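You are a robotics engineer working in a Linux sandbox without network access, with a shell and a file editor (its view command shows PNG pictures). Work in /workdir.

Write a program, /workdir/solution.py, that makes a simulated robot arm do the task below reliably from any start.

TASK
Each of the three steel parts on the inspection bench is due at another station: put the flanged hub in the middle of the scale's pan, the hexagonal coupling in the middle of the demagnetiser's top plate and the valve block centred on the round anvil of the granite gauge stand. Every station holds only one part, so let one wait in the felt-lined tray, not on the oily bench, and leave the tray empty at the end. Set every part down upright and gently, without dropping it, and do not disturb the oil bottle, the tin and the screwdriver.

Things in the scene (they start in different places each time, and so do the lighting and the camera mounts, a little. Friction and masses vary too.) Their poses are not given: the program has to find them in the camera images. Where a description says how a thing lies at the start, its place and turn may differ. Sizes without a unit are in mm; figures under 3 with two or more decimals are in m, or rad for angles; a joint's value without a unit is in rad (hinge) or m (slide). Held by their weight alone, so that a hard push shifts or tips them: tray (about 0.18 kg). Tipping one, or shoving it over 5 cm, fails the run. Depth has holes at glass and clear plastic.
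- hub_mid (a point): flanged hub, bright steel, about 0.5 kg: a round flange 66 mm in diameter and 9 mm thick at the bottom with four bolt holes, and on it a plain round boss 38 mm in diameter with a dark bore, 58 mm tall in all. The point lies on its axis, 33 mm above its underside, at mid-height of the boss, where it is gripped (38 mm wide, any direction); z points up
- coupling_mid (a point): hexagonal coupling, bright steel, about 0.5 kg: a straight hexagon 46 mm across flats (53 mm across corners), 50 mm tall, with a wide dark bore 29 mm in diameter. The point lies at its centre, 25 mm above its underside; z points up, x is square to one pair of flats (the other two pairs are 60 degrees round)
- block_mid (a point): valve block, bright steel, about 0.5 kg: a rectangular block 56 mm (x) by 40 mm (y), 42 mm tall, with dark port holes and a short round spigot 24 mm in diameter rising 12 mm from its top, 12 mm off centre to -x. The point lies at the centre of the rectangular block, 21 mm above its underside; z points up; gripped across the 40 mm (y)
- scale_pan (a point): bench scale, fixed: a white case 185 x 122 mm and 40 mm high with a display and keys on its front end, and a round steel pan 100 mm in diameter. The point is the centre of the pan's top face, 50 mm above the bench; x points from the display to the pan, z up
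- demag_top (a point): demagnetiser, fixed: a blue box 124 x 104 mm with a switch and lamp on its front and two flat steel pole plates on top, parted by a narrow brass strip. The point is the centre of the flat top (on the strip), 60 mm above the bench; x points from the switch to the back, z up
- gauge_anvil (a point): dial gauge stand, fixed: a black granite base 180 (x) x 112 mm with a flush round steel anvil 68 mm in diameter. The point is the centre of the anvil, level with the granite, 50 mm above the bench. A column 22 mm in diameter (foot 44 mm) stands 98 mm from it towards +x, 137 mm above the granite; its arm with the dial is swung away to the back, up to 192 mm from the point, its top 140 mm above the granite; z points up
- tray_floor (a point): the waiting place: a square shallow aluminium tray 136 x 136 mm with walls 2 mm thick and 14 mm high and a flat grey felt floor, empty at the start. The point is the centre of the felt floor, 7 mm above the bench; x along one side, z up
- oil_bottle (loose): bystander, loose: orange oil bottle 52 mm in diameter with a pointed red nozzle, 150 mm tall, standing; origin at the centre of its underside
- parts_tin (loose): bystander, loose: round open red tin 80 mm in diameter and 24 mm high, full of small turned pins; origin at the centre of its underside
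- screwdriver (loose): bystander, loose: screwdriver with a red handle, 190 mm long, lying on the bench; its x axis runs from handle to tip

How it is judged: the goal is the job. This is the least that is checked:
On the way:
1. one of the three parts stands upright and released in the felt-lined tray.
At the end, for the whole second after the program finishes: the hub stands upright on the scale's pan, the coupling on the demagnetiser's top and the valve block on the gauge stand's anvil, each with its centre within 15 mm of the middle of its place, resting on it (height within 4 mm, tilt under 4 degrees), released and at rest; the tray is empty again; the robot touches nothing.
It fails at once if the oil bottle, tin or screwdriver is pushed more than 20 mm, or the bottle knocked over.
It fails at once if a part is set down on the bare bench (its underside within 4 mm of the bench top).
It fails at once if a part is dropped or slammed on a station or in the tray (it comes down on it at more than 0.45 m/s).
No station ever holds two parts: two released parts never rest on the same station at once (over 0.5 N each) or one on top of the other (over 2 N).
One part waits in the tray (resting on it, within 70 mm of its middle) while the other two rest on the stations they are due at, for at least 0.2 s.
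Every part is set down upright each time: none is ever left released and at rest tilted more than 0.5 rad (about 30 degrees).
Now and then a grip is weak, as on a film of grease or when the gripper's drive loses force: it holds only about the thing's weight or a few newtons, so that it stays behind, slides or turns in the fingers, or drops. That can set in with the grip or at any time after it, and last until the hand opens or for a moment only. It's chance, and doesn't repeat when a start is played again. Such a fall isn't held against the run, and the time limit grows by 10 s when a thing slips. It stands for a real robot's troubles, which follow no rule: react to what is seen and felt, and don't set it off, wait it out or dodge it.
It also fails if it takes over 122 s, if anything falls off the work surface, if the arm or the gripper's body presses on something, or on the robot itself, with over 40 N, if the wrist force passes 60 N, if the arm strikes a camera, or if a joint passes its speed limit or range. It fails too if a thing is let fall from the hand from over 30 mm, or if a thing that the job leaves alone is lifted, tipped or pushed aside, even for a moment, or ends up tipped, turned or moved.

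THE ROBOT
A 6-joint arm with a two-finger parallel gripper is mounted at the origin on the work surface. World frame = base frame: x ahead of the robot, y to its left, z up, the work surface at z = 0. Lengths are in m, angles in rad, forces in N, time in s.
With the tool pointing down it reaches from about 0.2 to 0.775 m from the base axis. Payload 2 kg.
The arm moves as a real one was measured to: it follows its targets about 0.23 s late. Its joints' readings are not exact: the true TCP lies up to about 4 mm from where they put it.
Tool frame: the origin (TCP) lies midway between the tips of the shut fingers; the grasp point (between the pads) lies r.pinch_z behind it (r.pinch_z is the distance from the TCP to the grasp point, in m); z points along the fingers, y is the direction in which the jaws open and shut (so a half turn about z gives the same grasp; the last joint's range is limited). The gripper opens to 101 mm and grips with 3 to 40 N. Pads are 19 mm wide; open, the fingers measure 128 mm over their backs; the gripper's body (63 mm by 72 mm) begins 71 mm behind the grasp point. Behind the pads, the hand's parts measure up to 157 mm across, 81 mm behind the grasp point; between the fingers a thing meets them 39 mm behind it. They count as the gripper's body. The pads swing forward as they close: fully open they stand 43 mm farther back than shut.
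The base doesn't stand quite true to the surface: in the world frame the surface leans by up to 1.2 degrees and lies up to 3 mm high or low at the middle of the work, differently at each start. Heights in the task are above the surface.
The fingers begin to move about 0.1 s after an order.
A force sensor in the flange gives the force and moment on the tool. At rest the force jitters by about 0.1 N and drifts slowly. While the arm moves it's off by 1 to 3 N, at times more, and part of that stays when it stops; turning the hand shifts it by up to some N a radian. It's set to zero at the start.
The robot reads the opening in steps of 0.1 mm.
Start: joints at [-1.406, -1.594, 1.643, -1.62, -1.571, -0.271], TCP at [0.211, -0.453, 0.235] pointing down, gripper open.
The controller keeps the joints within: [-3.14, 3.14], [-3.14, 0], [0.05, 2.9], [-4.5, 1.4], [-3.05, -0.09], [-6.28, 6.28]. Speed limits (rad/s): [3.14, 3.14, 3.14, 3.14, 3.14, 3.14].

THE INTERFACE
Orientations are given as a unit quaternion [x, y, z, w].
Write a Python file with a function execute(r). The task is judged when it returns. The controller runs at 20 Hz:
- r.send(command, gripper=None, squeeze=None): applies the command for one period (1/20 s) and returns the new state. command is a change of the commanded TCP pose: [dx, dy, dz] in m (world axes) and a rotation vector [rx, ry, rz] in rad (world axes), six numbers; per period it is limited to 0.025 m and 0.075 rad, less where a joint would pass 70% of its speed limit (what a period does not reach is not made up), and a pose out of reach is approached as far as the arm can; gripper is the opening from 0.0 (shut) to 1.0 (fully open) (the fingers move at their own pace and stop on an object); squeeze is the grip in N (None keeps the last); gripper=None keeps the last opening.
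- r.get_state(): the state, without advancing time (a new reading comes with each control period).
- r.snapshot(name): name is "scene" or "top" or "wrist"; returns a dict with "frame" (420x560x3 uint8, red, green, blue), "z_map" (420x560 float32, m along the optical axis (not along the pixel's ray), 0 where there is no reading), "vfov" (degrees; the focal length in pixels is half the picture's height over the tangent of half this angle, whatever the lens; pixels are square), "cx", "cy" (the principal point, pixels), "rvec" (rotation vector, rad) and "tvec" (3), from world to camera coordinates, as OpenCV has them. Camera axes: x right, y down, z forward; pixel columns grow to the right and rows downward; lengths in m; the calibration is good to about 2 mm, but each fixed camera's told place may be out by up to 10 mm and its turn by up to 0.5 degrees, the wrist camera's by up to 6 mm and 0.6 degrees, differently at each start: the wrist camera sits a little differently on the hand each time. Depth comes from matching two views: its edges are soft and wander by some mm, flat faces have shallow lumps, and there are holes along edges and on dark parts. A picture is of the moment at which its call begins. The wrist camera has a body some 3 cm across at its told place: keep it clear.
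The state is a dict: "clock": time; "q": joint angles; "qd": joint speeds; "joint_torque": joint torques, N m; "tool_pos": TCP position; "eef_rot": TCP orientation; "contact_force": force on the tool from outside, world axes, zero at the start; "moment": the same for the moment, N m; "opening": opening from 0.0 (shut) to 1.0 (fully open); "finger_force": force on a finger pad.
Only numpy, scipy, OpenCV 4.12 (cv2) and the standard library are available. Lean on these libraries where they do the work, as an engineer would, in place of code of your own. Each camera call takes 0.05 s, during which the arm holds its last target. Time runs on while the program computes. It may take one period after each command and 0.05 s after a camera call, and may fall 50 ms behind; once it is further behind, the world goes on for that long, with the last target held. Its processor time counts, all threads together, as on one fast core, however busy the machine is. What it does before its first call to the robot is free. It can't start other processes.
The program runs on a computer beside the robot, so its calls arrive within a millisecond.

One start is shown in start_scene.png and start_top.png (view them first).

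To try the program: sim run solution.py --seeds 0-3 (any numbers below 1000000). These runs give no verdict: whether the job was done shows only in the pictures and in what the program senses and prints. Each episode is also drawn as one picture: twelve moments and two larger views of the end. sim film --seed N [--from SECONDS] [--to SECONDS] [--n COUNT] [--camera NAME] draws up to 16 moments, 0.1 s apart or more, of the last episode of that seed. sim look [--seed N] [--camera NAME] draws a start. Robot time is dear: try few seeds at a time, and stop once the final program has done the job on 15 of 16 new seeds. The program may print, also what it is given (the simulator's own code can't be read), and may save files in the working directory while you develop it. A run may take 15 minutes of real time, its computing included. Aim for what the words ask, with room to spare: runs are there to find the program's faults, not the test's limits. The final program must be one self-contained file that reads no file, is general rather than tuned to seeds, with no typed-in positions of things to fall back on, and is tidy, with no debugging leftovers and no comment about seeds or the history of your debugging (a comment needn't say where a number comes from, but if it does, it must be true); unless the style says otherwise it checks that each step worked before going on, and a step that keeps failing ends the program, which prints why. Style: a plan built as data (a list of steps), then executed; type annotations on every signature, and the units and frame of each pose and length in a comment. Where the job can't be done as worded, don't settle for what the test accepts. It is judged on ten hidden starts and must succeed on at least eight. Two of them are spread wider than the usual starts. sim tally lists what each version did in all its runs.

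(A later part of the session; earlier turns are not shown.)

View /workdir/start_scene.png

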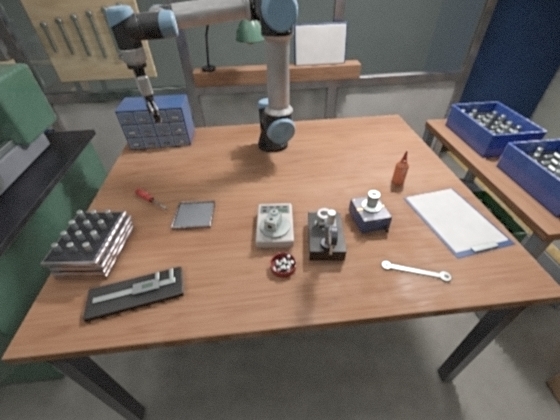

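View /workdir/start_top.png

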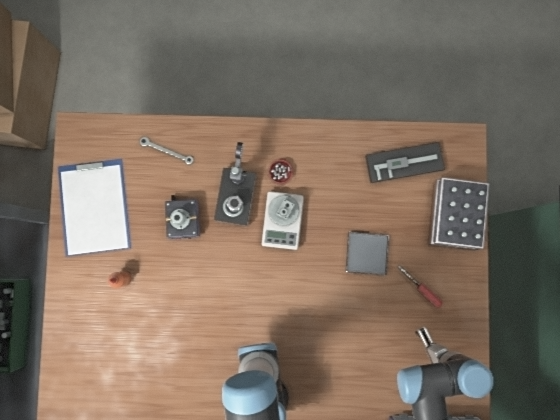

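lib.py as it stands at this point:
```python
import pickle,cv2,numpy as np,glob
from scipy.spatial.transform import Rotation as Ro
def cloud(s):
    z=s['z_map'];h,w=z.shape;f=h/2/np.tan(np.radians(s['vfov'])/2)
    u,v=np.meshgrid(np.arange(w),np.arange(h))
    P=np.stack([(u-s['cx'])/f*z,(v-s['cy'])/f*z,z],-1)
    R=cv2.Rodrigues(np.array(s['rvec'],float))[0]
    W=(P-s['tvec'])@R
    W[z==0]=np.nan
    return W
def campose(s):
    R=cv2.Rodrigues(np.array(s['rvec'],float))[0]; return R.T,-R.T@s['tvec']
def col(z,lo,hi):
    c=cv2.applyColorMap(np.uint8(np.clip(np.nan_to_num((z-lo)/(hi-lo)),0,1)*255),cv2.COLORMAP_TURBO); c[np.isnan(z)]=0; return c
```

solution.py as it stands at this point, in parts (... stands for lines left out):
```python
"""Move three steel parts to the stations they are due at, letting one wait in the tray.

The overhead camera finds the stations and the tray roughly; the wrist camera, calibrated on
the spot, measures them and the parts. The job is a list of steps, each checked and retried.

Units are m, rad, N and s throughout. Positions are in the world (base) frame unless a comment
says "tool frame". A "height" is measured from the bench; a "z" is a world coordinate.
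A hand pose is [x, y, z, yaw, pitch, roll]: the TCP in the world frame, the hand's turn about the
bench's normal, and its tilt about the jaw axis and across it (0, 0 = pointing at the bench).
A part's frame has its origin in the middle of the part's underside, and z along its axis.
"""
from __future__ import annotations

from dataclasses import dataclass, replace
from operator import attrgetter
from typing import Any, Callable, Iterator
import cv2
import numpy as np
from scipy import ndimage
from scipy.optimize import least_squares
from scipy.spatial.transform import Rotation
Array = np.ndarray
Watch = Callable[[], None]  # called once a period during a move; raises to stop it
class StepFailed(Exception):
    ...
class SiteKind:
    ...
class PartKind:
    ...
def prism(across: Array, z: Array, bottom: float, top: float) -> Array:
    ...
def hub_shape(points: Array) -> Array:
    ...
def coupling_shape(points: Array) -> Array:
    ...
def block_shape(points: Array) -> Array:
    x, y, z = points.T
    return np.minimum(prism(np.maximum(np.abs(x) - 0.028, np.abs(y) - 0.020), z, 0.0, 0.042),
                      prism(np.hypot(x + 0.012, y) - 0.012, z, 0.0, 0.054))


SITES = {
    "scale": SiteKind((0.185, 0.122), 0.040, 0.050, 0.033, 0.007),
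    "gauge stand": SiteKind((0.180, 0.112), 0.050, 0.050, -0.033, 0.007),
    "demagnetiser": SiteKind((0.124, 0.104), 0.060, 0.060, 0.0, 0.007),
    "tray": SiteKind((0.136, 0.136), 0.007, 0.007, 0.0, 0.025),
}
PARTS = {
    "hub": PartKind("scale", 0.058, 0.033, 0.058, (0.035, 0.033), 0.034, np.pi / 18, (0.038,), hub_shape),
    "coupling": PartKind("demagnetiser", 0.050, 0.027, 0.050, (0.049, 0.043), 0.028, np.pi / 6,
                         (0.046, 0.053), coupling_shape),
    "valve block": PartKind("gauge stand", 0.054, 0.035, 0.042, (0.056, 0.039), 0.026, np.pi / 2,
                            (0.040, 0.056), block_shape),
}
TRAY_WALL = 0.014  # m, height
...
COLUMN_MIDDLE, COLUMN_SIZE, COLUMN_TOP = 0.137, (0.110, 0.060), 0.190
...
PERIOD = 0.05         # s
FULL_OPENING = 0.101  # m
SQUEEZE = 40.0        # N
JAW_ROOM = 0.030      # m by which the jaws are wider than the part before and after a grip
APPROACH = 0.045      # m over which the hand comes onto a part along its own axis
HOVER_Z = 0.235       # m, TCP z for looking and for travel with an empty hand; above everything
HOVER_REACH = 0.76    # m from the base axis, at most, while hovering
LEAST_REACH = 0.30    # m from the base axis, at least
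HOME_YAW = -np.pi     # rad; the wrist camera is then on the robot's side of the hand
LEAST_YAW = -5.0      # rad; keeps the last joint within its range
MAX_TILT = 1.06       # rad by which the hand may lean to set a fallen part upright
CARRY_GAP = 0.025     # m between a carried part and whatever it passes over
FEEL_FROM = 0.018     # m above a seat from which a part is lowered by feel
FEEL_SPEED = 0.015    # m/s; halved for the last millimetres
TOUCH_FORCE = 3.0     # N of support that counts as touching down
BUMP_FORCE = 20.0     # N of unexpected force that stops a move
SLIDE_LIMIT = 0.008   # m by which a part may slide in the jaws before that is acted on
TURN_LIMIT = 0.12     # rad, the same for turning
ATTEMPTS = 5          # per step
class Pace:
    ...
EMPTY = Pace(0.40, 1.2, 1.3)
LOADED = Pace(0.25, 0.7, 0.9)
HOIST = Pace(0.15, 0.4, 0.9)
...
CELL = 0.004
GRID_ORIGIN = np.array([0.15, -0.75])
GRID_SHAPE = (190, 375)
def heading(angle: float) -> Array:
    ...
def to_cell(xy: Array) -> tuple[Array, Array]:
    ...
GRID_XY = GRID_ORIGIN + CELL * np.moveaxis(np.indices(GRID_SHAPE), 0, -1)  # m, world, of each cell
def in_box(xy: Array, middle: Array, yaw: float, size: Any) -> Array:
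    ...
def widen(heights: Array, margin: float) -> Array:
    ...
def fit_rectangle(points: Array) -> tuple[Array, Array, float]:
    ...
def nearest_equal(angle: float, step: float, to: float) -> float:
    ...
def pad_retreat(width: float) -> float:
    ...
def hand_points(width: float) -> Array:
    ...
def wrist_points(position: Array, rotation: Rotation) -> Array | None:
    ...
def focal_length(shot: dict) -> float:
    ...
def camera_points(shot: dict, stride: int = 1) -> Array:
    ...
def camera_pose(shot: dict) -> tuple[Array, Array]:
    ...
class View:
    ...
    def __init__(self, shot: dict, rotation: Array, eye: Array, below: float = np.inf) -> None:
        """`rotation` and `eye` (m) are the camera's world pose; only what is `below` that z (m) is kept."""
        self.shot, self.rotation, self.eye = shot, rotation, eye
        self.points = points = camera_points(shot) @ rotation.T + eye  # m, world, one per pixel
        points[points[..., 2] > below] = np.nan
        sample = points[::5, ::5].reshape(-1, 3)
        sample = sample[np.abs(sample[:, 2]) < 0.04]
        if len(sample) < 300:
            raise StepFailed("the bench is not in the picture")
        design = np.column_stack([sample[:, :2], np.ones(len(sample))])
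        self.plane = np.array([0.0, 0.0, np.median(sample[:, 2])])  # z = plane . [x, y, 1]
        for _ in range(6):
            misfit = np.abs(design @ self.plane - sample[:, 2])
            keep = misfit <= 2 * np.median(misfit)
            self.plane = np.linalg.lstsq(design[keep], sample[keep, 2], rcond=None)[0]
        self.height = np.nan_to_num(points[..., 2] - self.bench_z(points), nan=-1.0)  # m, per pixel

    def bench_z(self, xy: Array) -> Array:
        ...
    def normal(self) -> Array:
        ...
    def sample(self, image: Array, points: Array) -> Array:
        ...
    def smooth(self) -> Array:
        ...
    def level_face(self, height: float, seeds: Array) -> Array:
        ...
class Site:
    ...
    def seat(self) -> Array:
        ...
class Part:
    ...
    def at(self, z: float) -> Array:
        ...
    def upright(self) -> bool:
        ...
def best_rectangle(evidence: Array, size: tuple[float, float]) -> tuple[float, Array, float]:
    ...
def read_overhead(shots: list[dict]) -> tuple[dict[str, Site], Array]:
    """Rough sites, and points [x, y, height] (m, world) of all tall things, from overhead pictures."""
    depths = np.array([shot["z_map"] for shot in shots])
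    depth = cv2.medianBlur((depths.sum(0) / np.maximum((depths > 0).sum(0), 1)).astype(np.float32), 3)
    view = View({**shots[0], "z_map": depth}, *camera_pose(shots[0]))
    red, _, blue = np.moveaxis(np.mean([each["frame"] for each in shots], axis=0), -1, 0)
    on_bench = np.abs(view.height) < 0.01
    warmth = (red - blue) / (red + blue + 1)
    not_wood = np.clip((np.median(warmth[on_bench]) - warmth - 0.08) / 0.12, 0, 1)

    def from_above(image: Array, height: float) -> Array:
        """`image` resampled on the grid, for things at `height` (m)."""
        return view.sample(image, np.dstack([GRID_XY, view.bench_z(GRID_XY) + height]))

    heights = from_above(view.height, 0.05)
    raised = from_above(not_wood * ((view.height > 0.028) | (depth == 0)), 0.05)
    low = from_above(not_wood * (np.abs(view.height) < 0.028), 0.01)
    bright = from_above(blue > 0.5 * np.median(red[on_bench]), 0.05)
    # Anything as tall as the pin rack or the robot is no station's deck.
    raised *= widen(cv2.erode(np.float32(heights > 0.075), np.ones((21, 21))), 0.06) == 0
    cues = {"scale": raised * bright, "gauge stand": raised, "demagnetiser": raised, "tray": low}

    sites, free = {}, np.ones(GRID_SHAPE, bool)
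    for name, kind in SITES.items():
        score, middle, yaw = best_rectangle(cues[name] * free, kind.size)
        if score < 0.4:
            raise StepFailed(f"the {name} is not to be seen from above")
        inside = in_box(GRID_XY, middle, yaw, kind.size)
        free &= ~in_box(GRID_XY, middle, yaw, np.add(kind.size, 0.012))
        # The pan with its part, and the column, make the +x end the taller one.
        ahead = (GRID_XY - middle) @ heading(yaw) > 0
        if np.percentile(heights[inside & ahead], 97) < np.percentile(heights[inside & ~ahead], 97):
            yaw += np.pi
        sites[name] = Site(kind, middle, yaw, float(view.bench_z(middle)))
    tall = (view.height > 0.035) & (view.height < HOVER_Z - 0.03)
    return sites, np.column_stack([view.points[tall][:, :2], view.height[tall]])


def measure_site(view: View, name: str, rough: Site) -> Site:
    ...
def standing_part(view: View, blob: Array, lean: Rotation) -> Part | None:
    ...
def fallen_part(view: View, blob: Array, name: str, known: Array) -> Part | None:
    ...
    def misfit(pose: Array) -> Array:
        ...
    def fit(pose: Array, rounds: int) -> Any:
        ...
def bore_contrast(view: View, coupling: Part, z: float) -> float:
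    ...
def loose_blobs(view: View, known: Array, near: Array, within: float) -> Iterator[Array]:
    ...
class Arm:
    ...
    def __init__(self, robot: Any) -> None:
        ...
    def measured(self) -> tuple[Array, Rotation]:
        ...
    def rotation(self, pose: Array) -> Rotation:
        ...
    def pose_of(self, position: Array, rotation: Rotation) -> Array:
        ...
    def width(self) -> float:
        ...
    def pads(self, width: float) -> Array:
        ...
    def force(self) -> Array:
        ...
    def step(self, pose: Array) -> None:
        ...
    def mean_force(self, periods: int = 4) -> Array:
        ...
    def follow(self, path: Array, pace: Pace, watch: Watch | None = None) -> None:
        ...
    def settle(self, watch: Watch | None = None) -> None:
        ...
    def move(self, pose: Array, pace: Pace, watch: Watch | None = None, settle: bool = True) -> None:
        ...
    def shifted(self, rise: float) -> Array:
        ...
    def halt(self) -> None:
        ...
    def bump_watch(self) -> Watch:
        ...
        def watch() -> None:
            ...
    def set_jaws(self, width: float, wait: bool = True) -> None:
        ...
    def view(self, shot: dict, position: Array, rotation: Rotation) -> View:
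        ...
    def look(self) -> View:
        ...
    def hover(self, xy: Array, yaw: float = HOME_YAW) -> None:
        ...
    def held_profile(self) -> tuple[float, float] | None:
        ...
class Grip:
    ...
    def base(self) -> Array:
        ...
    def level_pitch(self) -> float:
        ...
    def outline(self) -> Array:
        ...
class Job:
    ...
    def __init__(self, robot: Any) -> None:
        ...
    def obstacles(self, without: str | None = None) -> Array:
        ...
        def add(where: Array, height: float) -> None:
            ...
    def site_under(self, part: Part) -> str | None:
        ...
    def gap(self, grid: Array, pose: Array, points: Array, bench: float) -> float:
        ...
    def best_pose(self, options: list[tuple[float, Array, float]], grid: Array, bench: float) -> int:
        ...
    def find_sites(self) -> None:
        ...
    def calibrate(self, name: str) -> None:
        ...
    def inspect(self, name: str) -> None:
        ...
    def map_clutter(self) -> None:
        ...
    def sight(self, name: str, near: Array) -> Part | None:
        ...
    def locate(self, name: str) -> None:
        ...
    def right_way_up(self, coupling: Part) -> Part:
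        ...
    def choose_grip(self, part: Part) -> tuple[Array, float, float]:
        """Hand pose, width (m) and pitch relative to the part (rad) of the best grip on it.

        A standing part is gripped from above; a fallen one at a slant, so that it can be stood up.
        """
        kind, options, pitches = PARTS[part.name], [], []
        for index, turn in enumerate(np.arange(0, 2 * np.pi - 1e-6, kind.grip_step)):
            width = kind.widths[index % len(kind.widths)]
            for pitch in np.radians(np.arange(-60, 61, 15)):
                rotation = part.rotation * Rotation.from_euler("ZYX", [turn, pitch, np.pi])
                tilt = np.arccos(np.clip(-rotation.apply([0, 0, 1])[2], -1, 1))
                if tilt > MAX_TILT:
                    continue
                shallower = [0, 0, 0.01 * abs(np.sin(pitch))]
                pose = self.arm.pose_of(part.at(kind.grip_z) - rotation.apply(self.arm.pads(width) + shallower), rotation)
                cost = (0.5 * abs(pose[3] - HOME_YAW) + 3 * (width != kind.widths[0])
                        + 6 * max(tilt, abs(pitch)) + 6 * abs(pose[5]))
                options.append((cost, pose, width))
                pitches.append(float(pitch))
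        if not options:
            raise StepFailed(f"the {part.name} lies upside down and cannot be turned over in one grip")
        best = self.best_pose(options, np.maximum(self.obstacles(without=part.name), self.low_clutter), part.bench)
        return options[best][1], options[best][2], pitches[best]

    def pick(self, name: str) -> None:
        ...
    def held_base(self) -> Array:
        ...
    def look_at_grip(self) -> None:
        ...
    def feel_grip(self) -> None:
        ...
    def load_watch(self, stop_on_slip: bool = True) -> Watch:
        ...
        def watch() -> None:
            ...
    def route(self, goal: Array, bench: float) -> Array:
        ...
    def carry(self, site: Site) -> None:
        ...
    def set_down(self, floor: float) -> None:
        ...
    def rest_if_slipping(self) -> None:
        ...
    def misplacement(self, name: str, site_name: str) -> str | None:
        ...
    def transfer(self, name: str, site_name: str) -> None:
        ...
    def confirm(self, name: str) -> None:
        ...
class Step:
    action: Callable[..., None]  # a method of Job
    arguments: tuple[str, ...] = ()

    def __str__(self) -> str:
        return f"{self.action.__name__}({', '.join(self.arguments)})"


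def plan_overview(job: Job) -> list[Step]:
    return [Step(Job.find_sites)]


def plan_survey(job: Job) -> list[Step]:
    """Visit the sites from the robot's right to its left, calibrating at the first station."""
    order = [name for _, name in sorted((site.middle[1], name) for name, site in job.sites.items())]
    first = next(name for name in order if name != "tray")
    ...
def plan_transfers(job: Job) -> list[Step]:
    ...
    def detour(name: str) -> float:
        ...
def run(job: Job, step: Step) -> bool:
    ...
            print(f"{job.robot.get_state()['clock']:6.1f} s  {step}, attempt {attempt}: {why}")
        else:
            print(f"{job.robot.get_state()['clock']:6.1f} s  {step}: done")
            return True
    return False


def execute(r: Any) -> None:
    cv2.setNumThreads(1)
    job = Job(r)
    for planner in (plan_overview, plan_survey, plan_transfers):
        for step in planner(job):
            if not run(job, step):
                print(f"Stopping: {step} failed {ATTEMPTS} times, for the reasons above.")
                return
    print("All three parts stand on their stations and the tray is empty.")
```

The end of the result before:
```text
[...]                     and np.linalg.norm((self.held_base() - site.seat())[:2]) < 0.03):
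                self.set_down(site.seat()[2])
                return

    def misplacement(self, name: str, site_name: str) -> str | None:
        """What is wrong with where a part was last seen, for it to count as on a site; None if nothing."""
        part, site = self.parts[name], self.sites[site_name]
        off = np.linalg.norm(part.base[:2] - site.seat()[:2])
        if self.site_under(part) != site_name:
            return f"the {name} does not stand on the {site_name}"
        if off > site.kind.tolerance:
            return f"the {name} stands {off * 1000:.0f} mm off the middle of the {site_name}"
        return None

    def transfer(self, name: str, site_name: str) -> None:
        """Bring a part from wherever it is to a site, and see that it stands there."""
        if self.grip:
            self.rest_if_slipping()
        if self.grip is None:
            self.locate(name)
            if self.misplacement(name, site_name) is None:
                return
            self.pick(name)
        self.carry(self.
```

```bash
cd /workdir; python3 - <<'E'
s=open('solution.py').read()
def rep(a,b):
    global s
    assert s.count(a)==1,a
    s=s.replace(a,b)
rep("""        sample = points[::5, ::5].reshape(-1, 3)
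        sample = sample[np.abs(sample[:, 2]) < 0.04]
        if len(sample) < 300:
            raise StepFailed("the bench is not in the picture")
""","""        red, _, blue = np.moveaxis(shot["frame"].astype(np.float32), -1, 0)
        warmth = (red - blue) / (red + blue + 1)
        near_bench = np.abs(points[..., 2]) < 0.04
        if near_bench.sum() < 10000:
            raise StepFailed("the bench is not in the picture")
        self.coolness = np.percentile(warmth[near_bench], 60) - warmth  # per pixel; about 0 on the wood
        sample = points[near_bench & (self.coolness < 0.1)][::23]
""")
rep("""    view = View({**shots[0], "z_map": depth}, *camera_pose(shots[0]))
    red, _, blue = np.moveaxis(np.mean([each["frame"] for each in shots], axis=0), -1, 0)
    on_bench = np.abs(view.height) < 0.01
    warmth = (red - blue) / (red + blue + 1)
    not_wood = np.clip((np.median(warmth[on_bench]) - warmth - 0.08) / 0.12, 0, 1)
""","""    frame = np.mean([shot["frame"] for shot in shots], axis=0)
    view = View({**shots[0], "z_map": depth, "frame": frame}, *camera_pose(shots[0]))
    not_wood = np.clip((view.coolness - 0.08) / 0.12, 0, 1)
    wood_red = np.median(frame[np.abs(view.height) < 0.01, 0])
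""")
rep("blue > 0.5 * np.median(red[on_bench])","frame[..., 2] > 0.5 * wood_red")
rep('''unless a comment
says "tool frame". A "height" is measured from the bench; a "z" is a world coordinate.''','''unless a comment
names another. A "height" is measured from the bench's surface, which leans a little.''')
rep("""                pose = self.arm.pose_of(part.at(kind.grip_z) - rotation.apply(self.arm.pads(width) + shallower), rotation)
""","""                position = part.at(kind.grip_z) - rotation.apply(self.arm.pads(width) + shallower)
                pose = self.arm.pose_of(position, rotation)
""")
rep("0.01 * abs(np.sin(pitch))]\n","0.01 * abs(np.sin(pitch))]  # m, tool frame; keeps the pads off the bench\n")
for n,d in (("hub","flange and boss"),("coupling","hexagon"),("block","block and spigot")):
    rep(f"def {n}_shape(points: Array) -> Array:\n",f'def {n}_shape(points: Array) -> Array:\n    """Signed distance (m) from points (m, part\'s frame) to the {d}."""\n')
rep("def plan_overview(job: Job) -> list[Step]:\n",'def plan_overview(job: Job) -> list[Step]:\n    """Nothing is known yet: look from above."""\n')
rep("""the one nearest the tray waits there.\"\"\"""","""the one with least detour waits in the tray.

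    Last, the parts placed earlier are looked at again.
    \"\"\"""")
rep("def execute(r: Any) -> None:\n",'def execute(r: Any) -> None:\n    """Plan each stage from what the one before has found, and carry it out."""\n')
open('solution.py','w').write(s)
E
awk 'length>120{print FILENAME":"FNR": "length}' solution.py
sed -i '/^# wrist perception/,$d' off1.py; python3 off1.py
cat > off5.py <<'E'
from lib import *
import solution as S
rows={}
for fn in glob.glob('data/r_*'):
  L,shots=pickle.load(open(fn,'rb'))
  for n,s,st in shots:
    if n!='wrist' or st['tool_pos'][2]<.22 or st['clock']<1: continue
    s['frame']=np.zeros((420,560,3));v=S.View(s,*S.camera_pose(s),.225)
    b=(np.linalg.norm(v.points[...,:2]-st['tool_pos'][:2],axis=-1)<.065)&(v.height>.08)&(v.height<.125)
    if b.sum()<400: continue
    p=S.standing_part(v,b,Ro.identity())
    if not p: print('none',st['clock']);continue
    k=S.PARTS[p.name];f=v.level_face(np.percentile(v.height[b],95)-k.height+k.face,b);sp=f-f.mean(0)
    rows.setdefault(p.name,[]).append([np.linalg.norm(np.linalg.lstsq(sp[:,:2],sp[:,2],rcond=None)[0]-v.plane[:2]),*(S.fit_rectangle(f)[1]-k.face_size)*1000,len(f)])
for n,r in rows.items(): r=np.array(r);print(n,len(r),r.min(0).round(3),r.max(0).round(3))
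E
python3 off5.py
```

```text
0.80 0.76 0.85 0.87 1.4292466570000002
0.82 0.84 0.88 0.89 1.0730067369999996
0.85 0.79 0.86 0.87 1.01729146
0.85 0.82 0.88 0.85 0.8995985709999994
0.87 0.83 0.85 0.90 0.8666330369999997
0.87 0.80 0.84 0.89 0.8518093779999996
0.82 0.81 0.86 0.87 0.8127563689999988
0.85 0.79 0.85 0.88 0.8302845980000004
0.86 0.83 0.87 0.88 0.9355265750000008
none 44.725
hub 8 [ 3.000e-03 -1.367e+00 -4.100e-02  1.177e+03] [1.500e-02 9.800e-02 1.197e+00 1.321e+03]
valve block 9 [ 1.000e-03 -2.401e+00 -1.268e+00  1.434e+03] [1.200e-02 3.130e-01 1.274e+00 1.713e+03]
coupling 10 [ 2.000e-03 -5.291e+00 -1.013e+00  1.751e+03] [ 9.000e-03 -6.510e-01  1.568e+00  2.073e+03]
```

```bash
cd /workdir; sed -i 's/(0.049, 0.043)/(0.047, 0.043)/' solution.py; md5sum solution.py; sim run solution.py --seeds 100-103 | tee v100.txt | grep -v -e 'inspect.*done' -e 'map_clutter.*done' -e 'find_sites.*done' -e 'calibrate(.*done'
```

```text
9e70365531c1dff045c497d4f426ce76  solution.py
seed 100: ran (73.11 s, 0.31 s of it while the program computed)
  peaks (forces smoothed over 0.04 s; joint_speed as a share of its limit): {'wrist_N': 9.17, 'joint_speed': 0.41}
  printed:
      25.0 s  transfer(valve block, tray): done
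      38.0 s  transfer(hub, scale): done
      52.0 s  transfer(coupling, demagnetiser): done
      66.8 s  transfer(valve block, gauge stand): done
      69.9 s  confirm(hub): done
      71.8 s  confirm(coupling): done
    All three parts stand on their stations and the tray is empty.
seed 101: ran (86.82 s, 0.37 s of it while the program computed)
  peaks (forces smoothed over 0.04 s; joint_speed as a share of its limit): {'wrist_N': 10.86, 'joint_speed': 0.46}
  printed:
      19.5 s  transfer(coupling, tray), attempt 1: the coupling slipped as it was lifted
      32.9 s  transfer(coupling, tray): done
      47.7 s  transfer(valve block, gauge stand): done
      53.9 s  transfer(hub, scale), attempt 1: the hub slipped as it was lifted
      65.6 s  transfer(hub, scale): done
      82.0 s  transfer(coupling, demagnetiser): done
      83.6 s  confirm(hub): done
      85.5 s  confirm(valve block): done
    All three parts stand on their stations and the tray is empty.
seed 102: ran (70.91 s, 0.36 s of it while the program computed)
  peaks (forces smoothed over 0.04 s; joint_speed as a share of its limit): {'wrist_N': 12.04, 'joint_speed': 0.41}
  printed:
      25.0 s  transfer(hub, tray): done
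      40.6 s  transfer(coupling, demagnetiser): done
      52.0 s  transfer(valve block, gauge stand): done
      66.5 s  transfer(hub, scale): done
      67.9 s  confirm(coupling): done
      69.6 s  confirm(valve block): done
    All three parts stand on their stations and the tray is empty.
seed 103: ran (69.92 s, 0.37 s of it while the program computed)
  peaks (forces smoothed over 0.04 s; joint_speed as a share of its limit): {'wrist_N': 10.3, 'joint_speed': 0.44}
  printed:
      28.2 s  transfer(valve block, tray): done
      40.1 s  transfer(hub, scale): done
      52.0 s  transfer(coupling, demagnetiser): done
      65.7 s  transfer(valve block, gauge stand): done
      67.3 s  confirm(hub): done
      68.6 s  confirm(coupling): done
    All three parts stand on their stations and the tray is empty.
seed 100 drawn, picture: /workdir/pics/film_29_100.png
seed 101 drawn, picture: /workdir/pics/film_29_101.png
seed 102 drawn, picture: /workdir/pics/film_29_102.png
seed 103 drawn, picture: /workdir/pics/film_29_103.png
4 run
```

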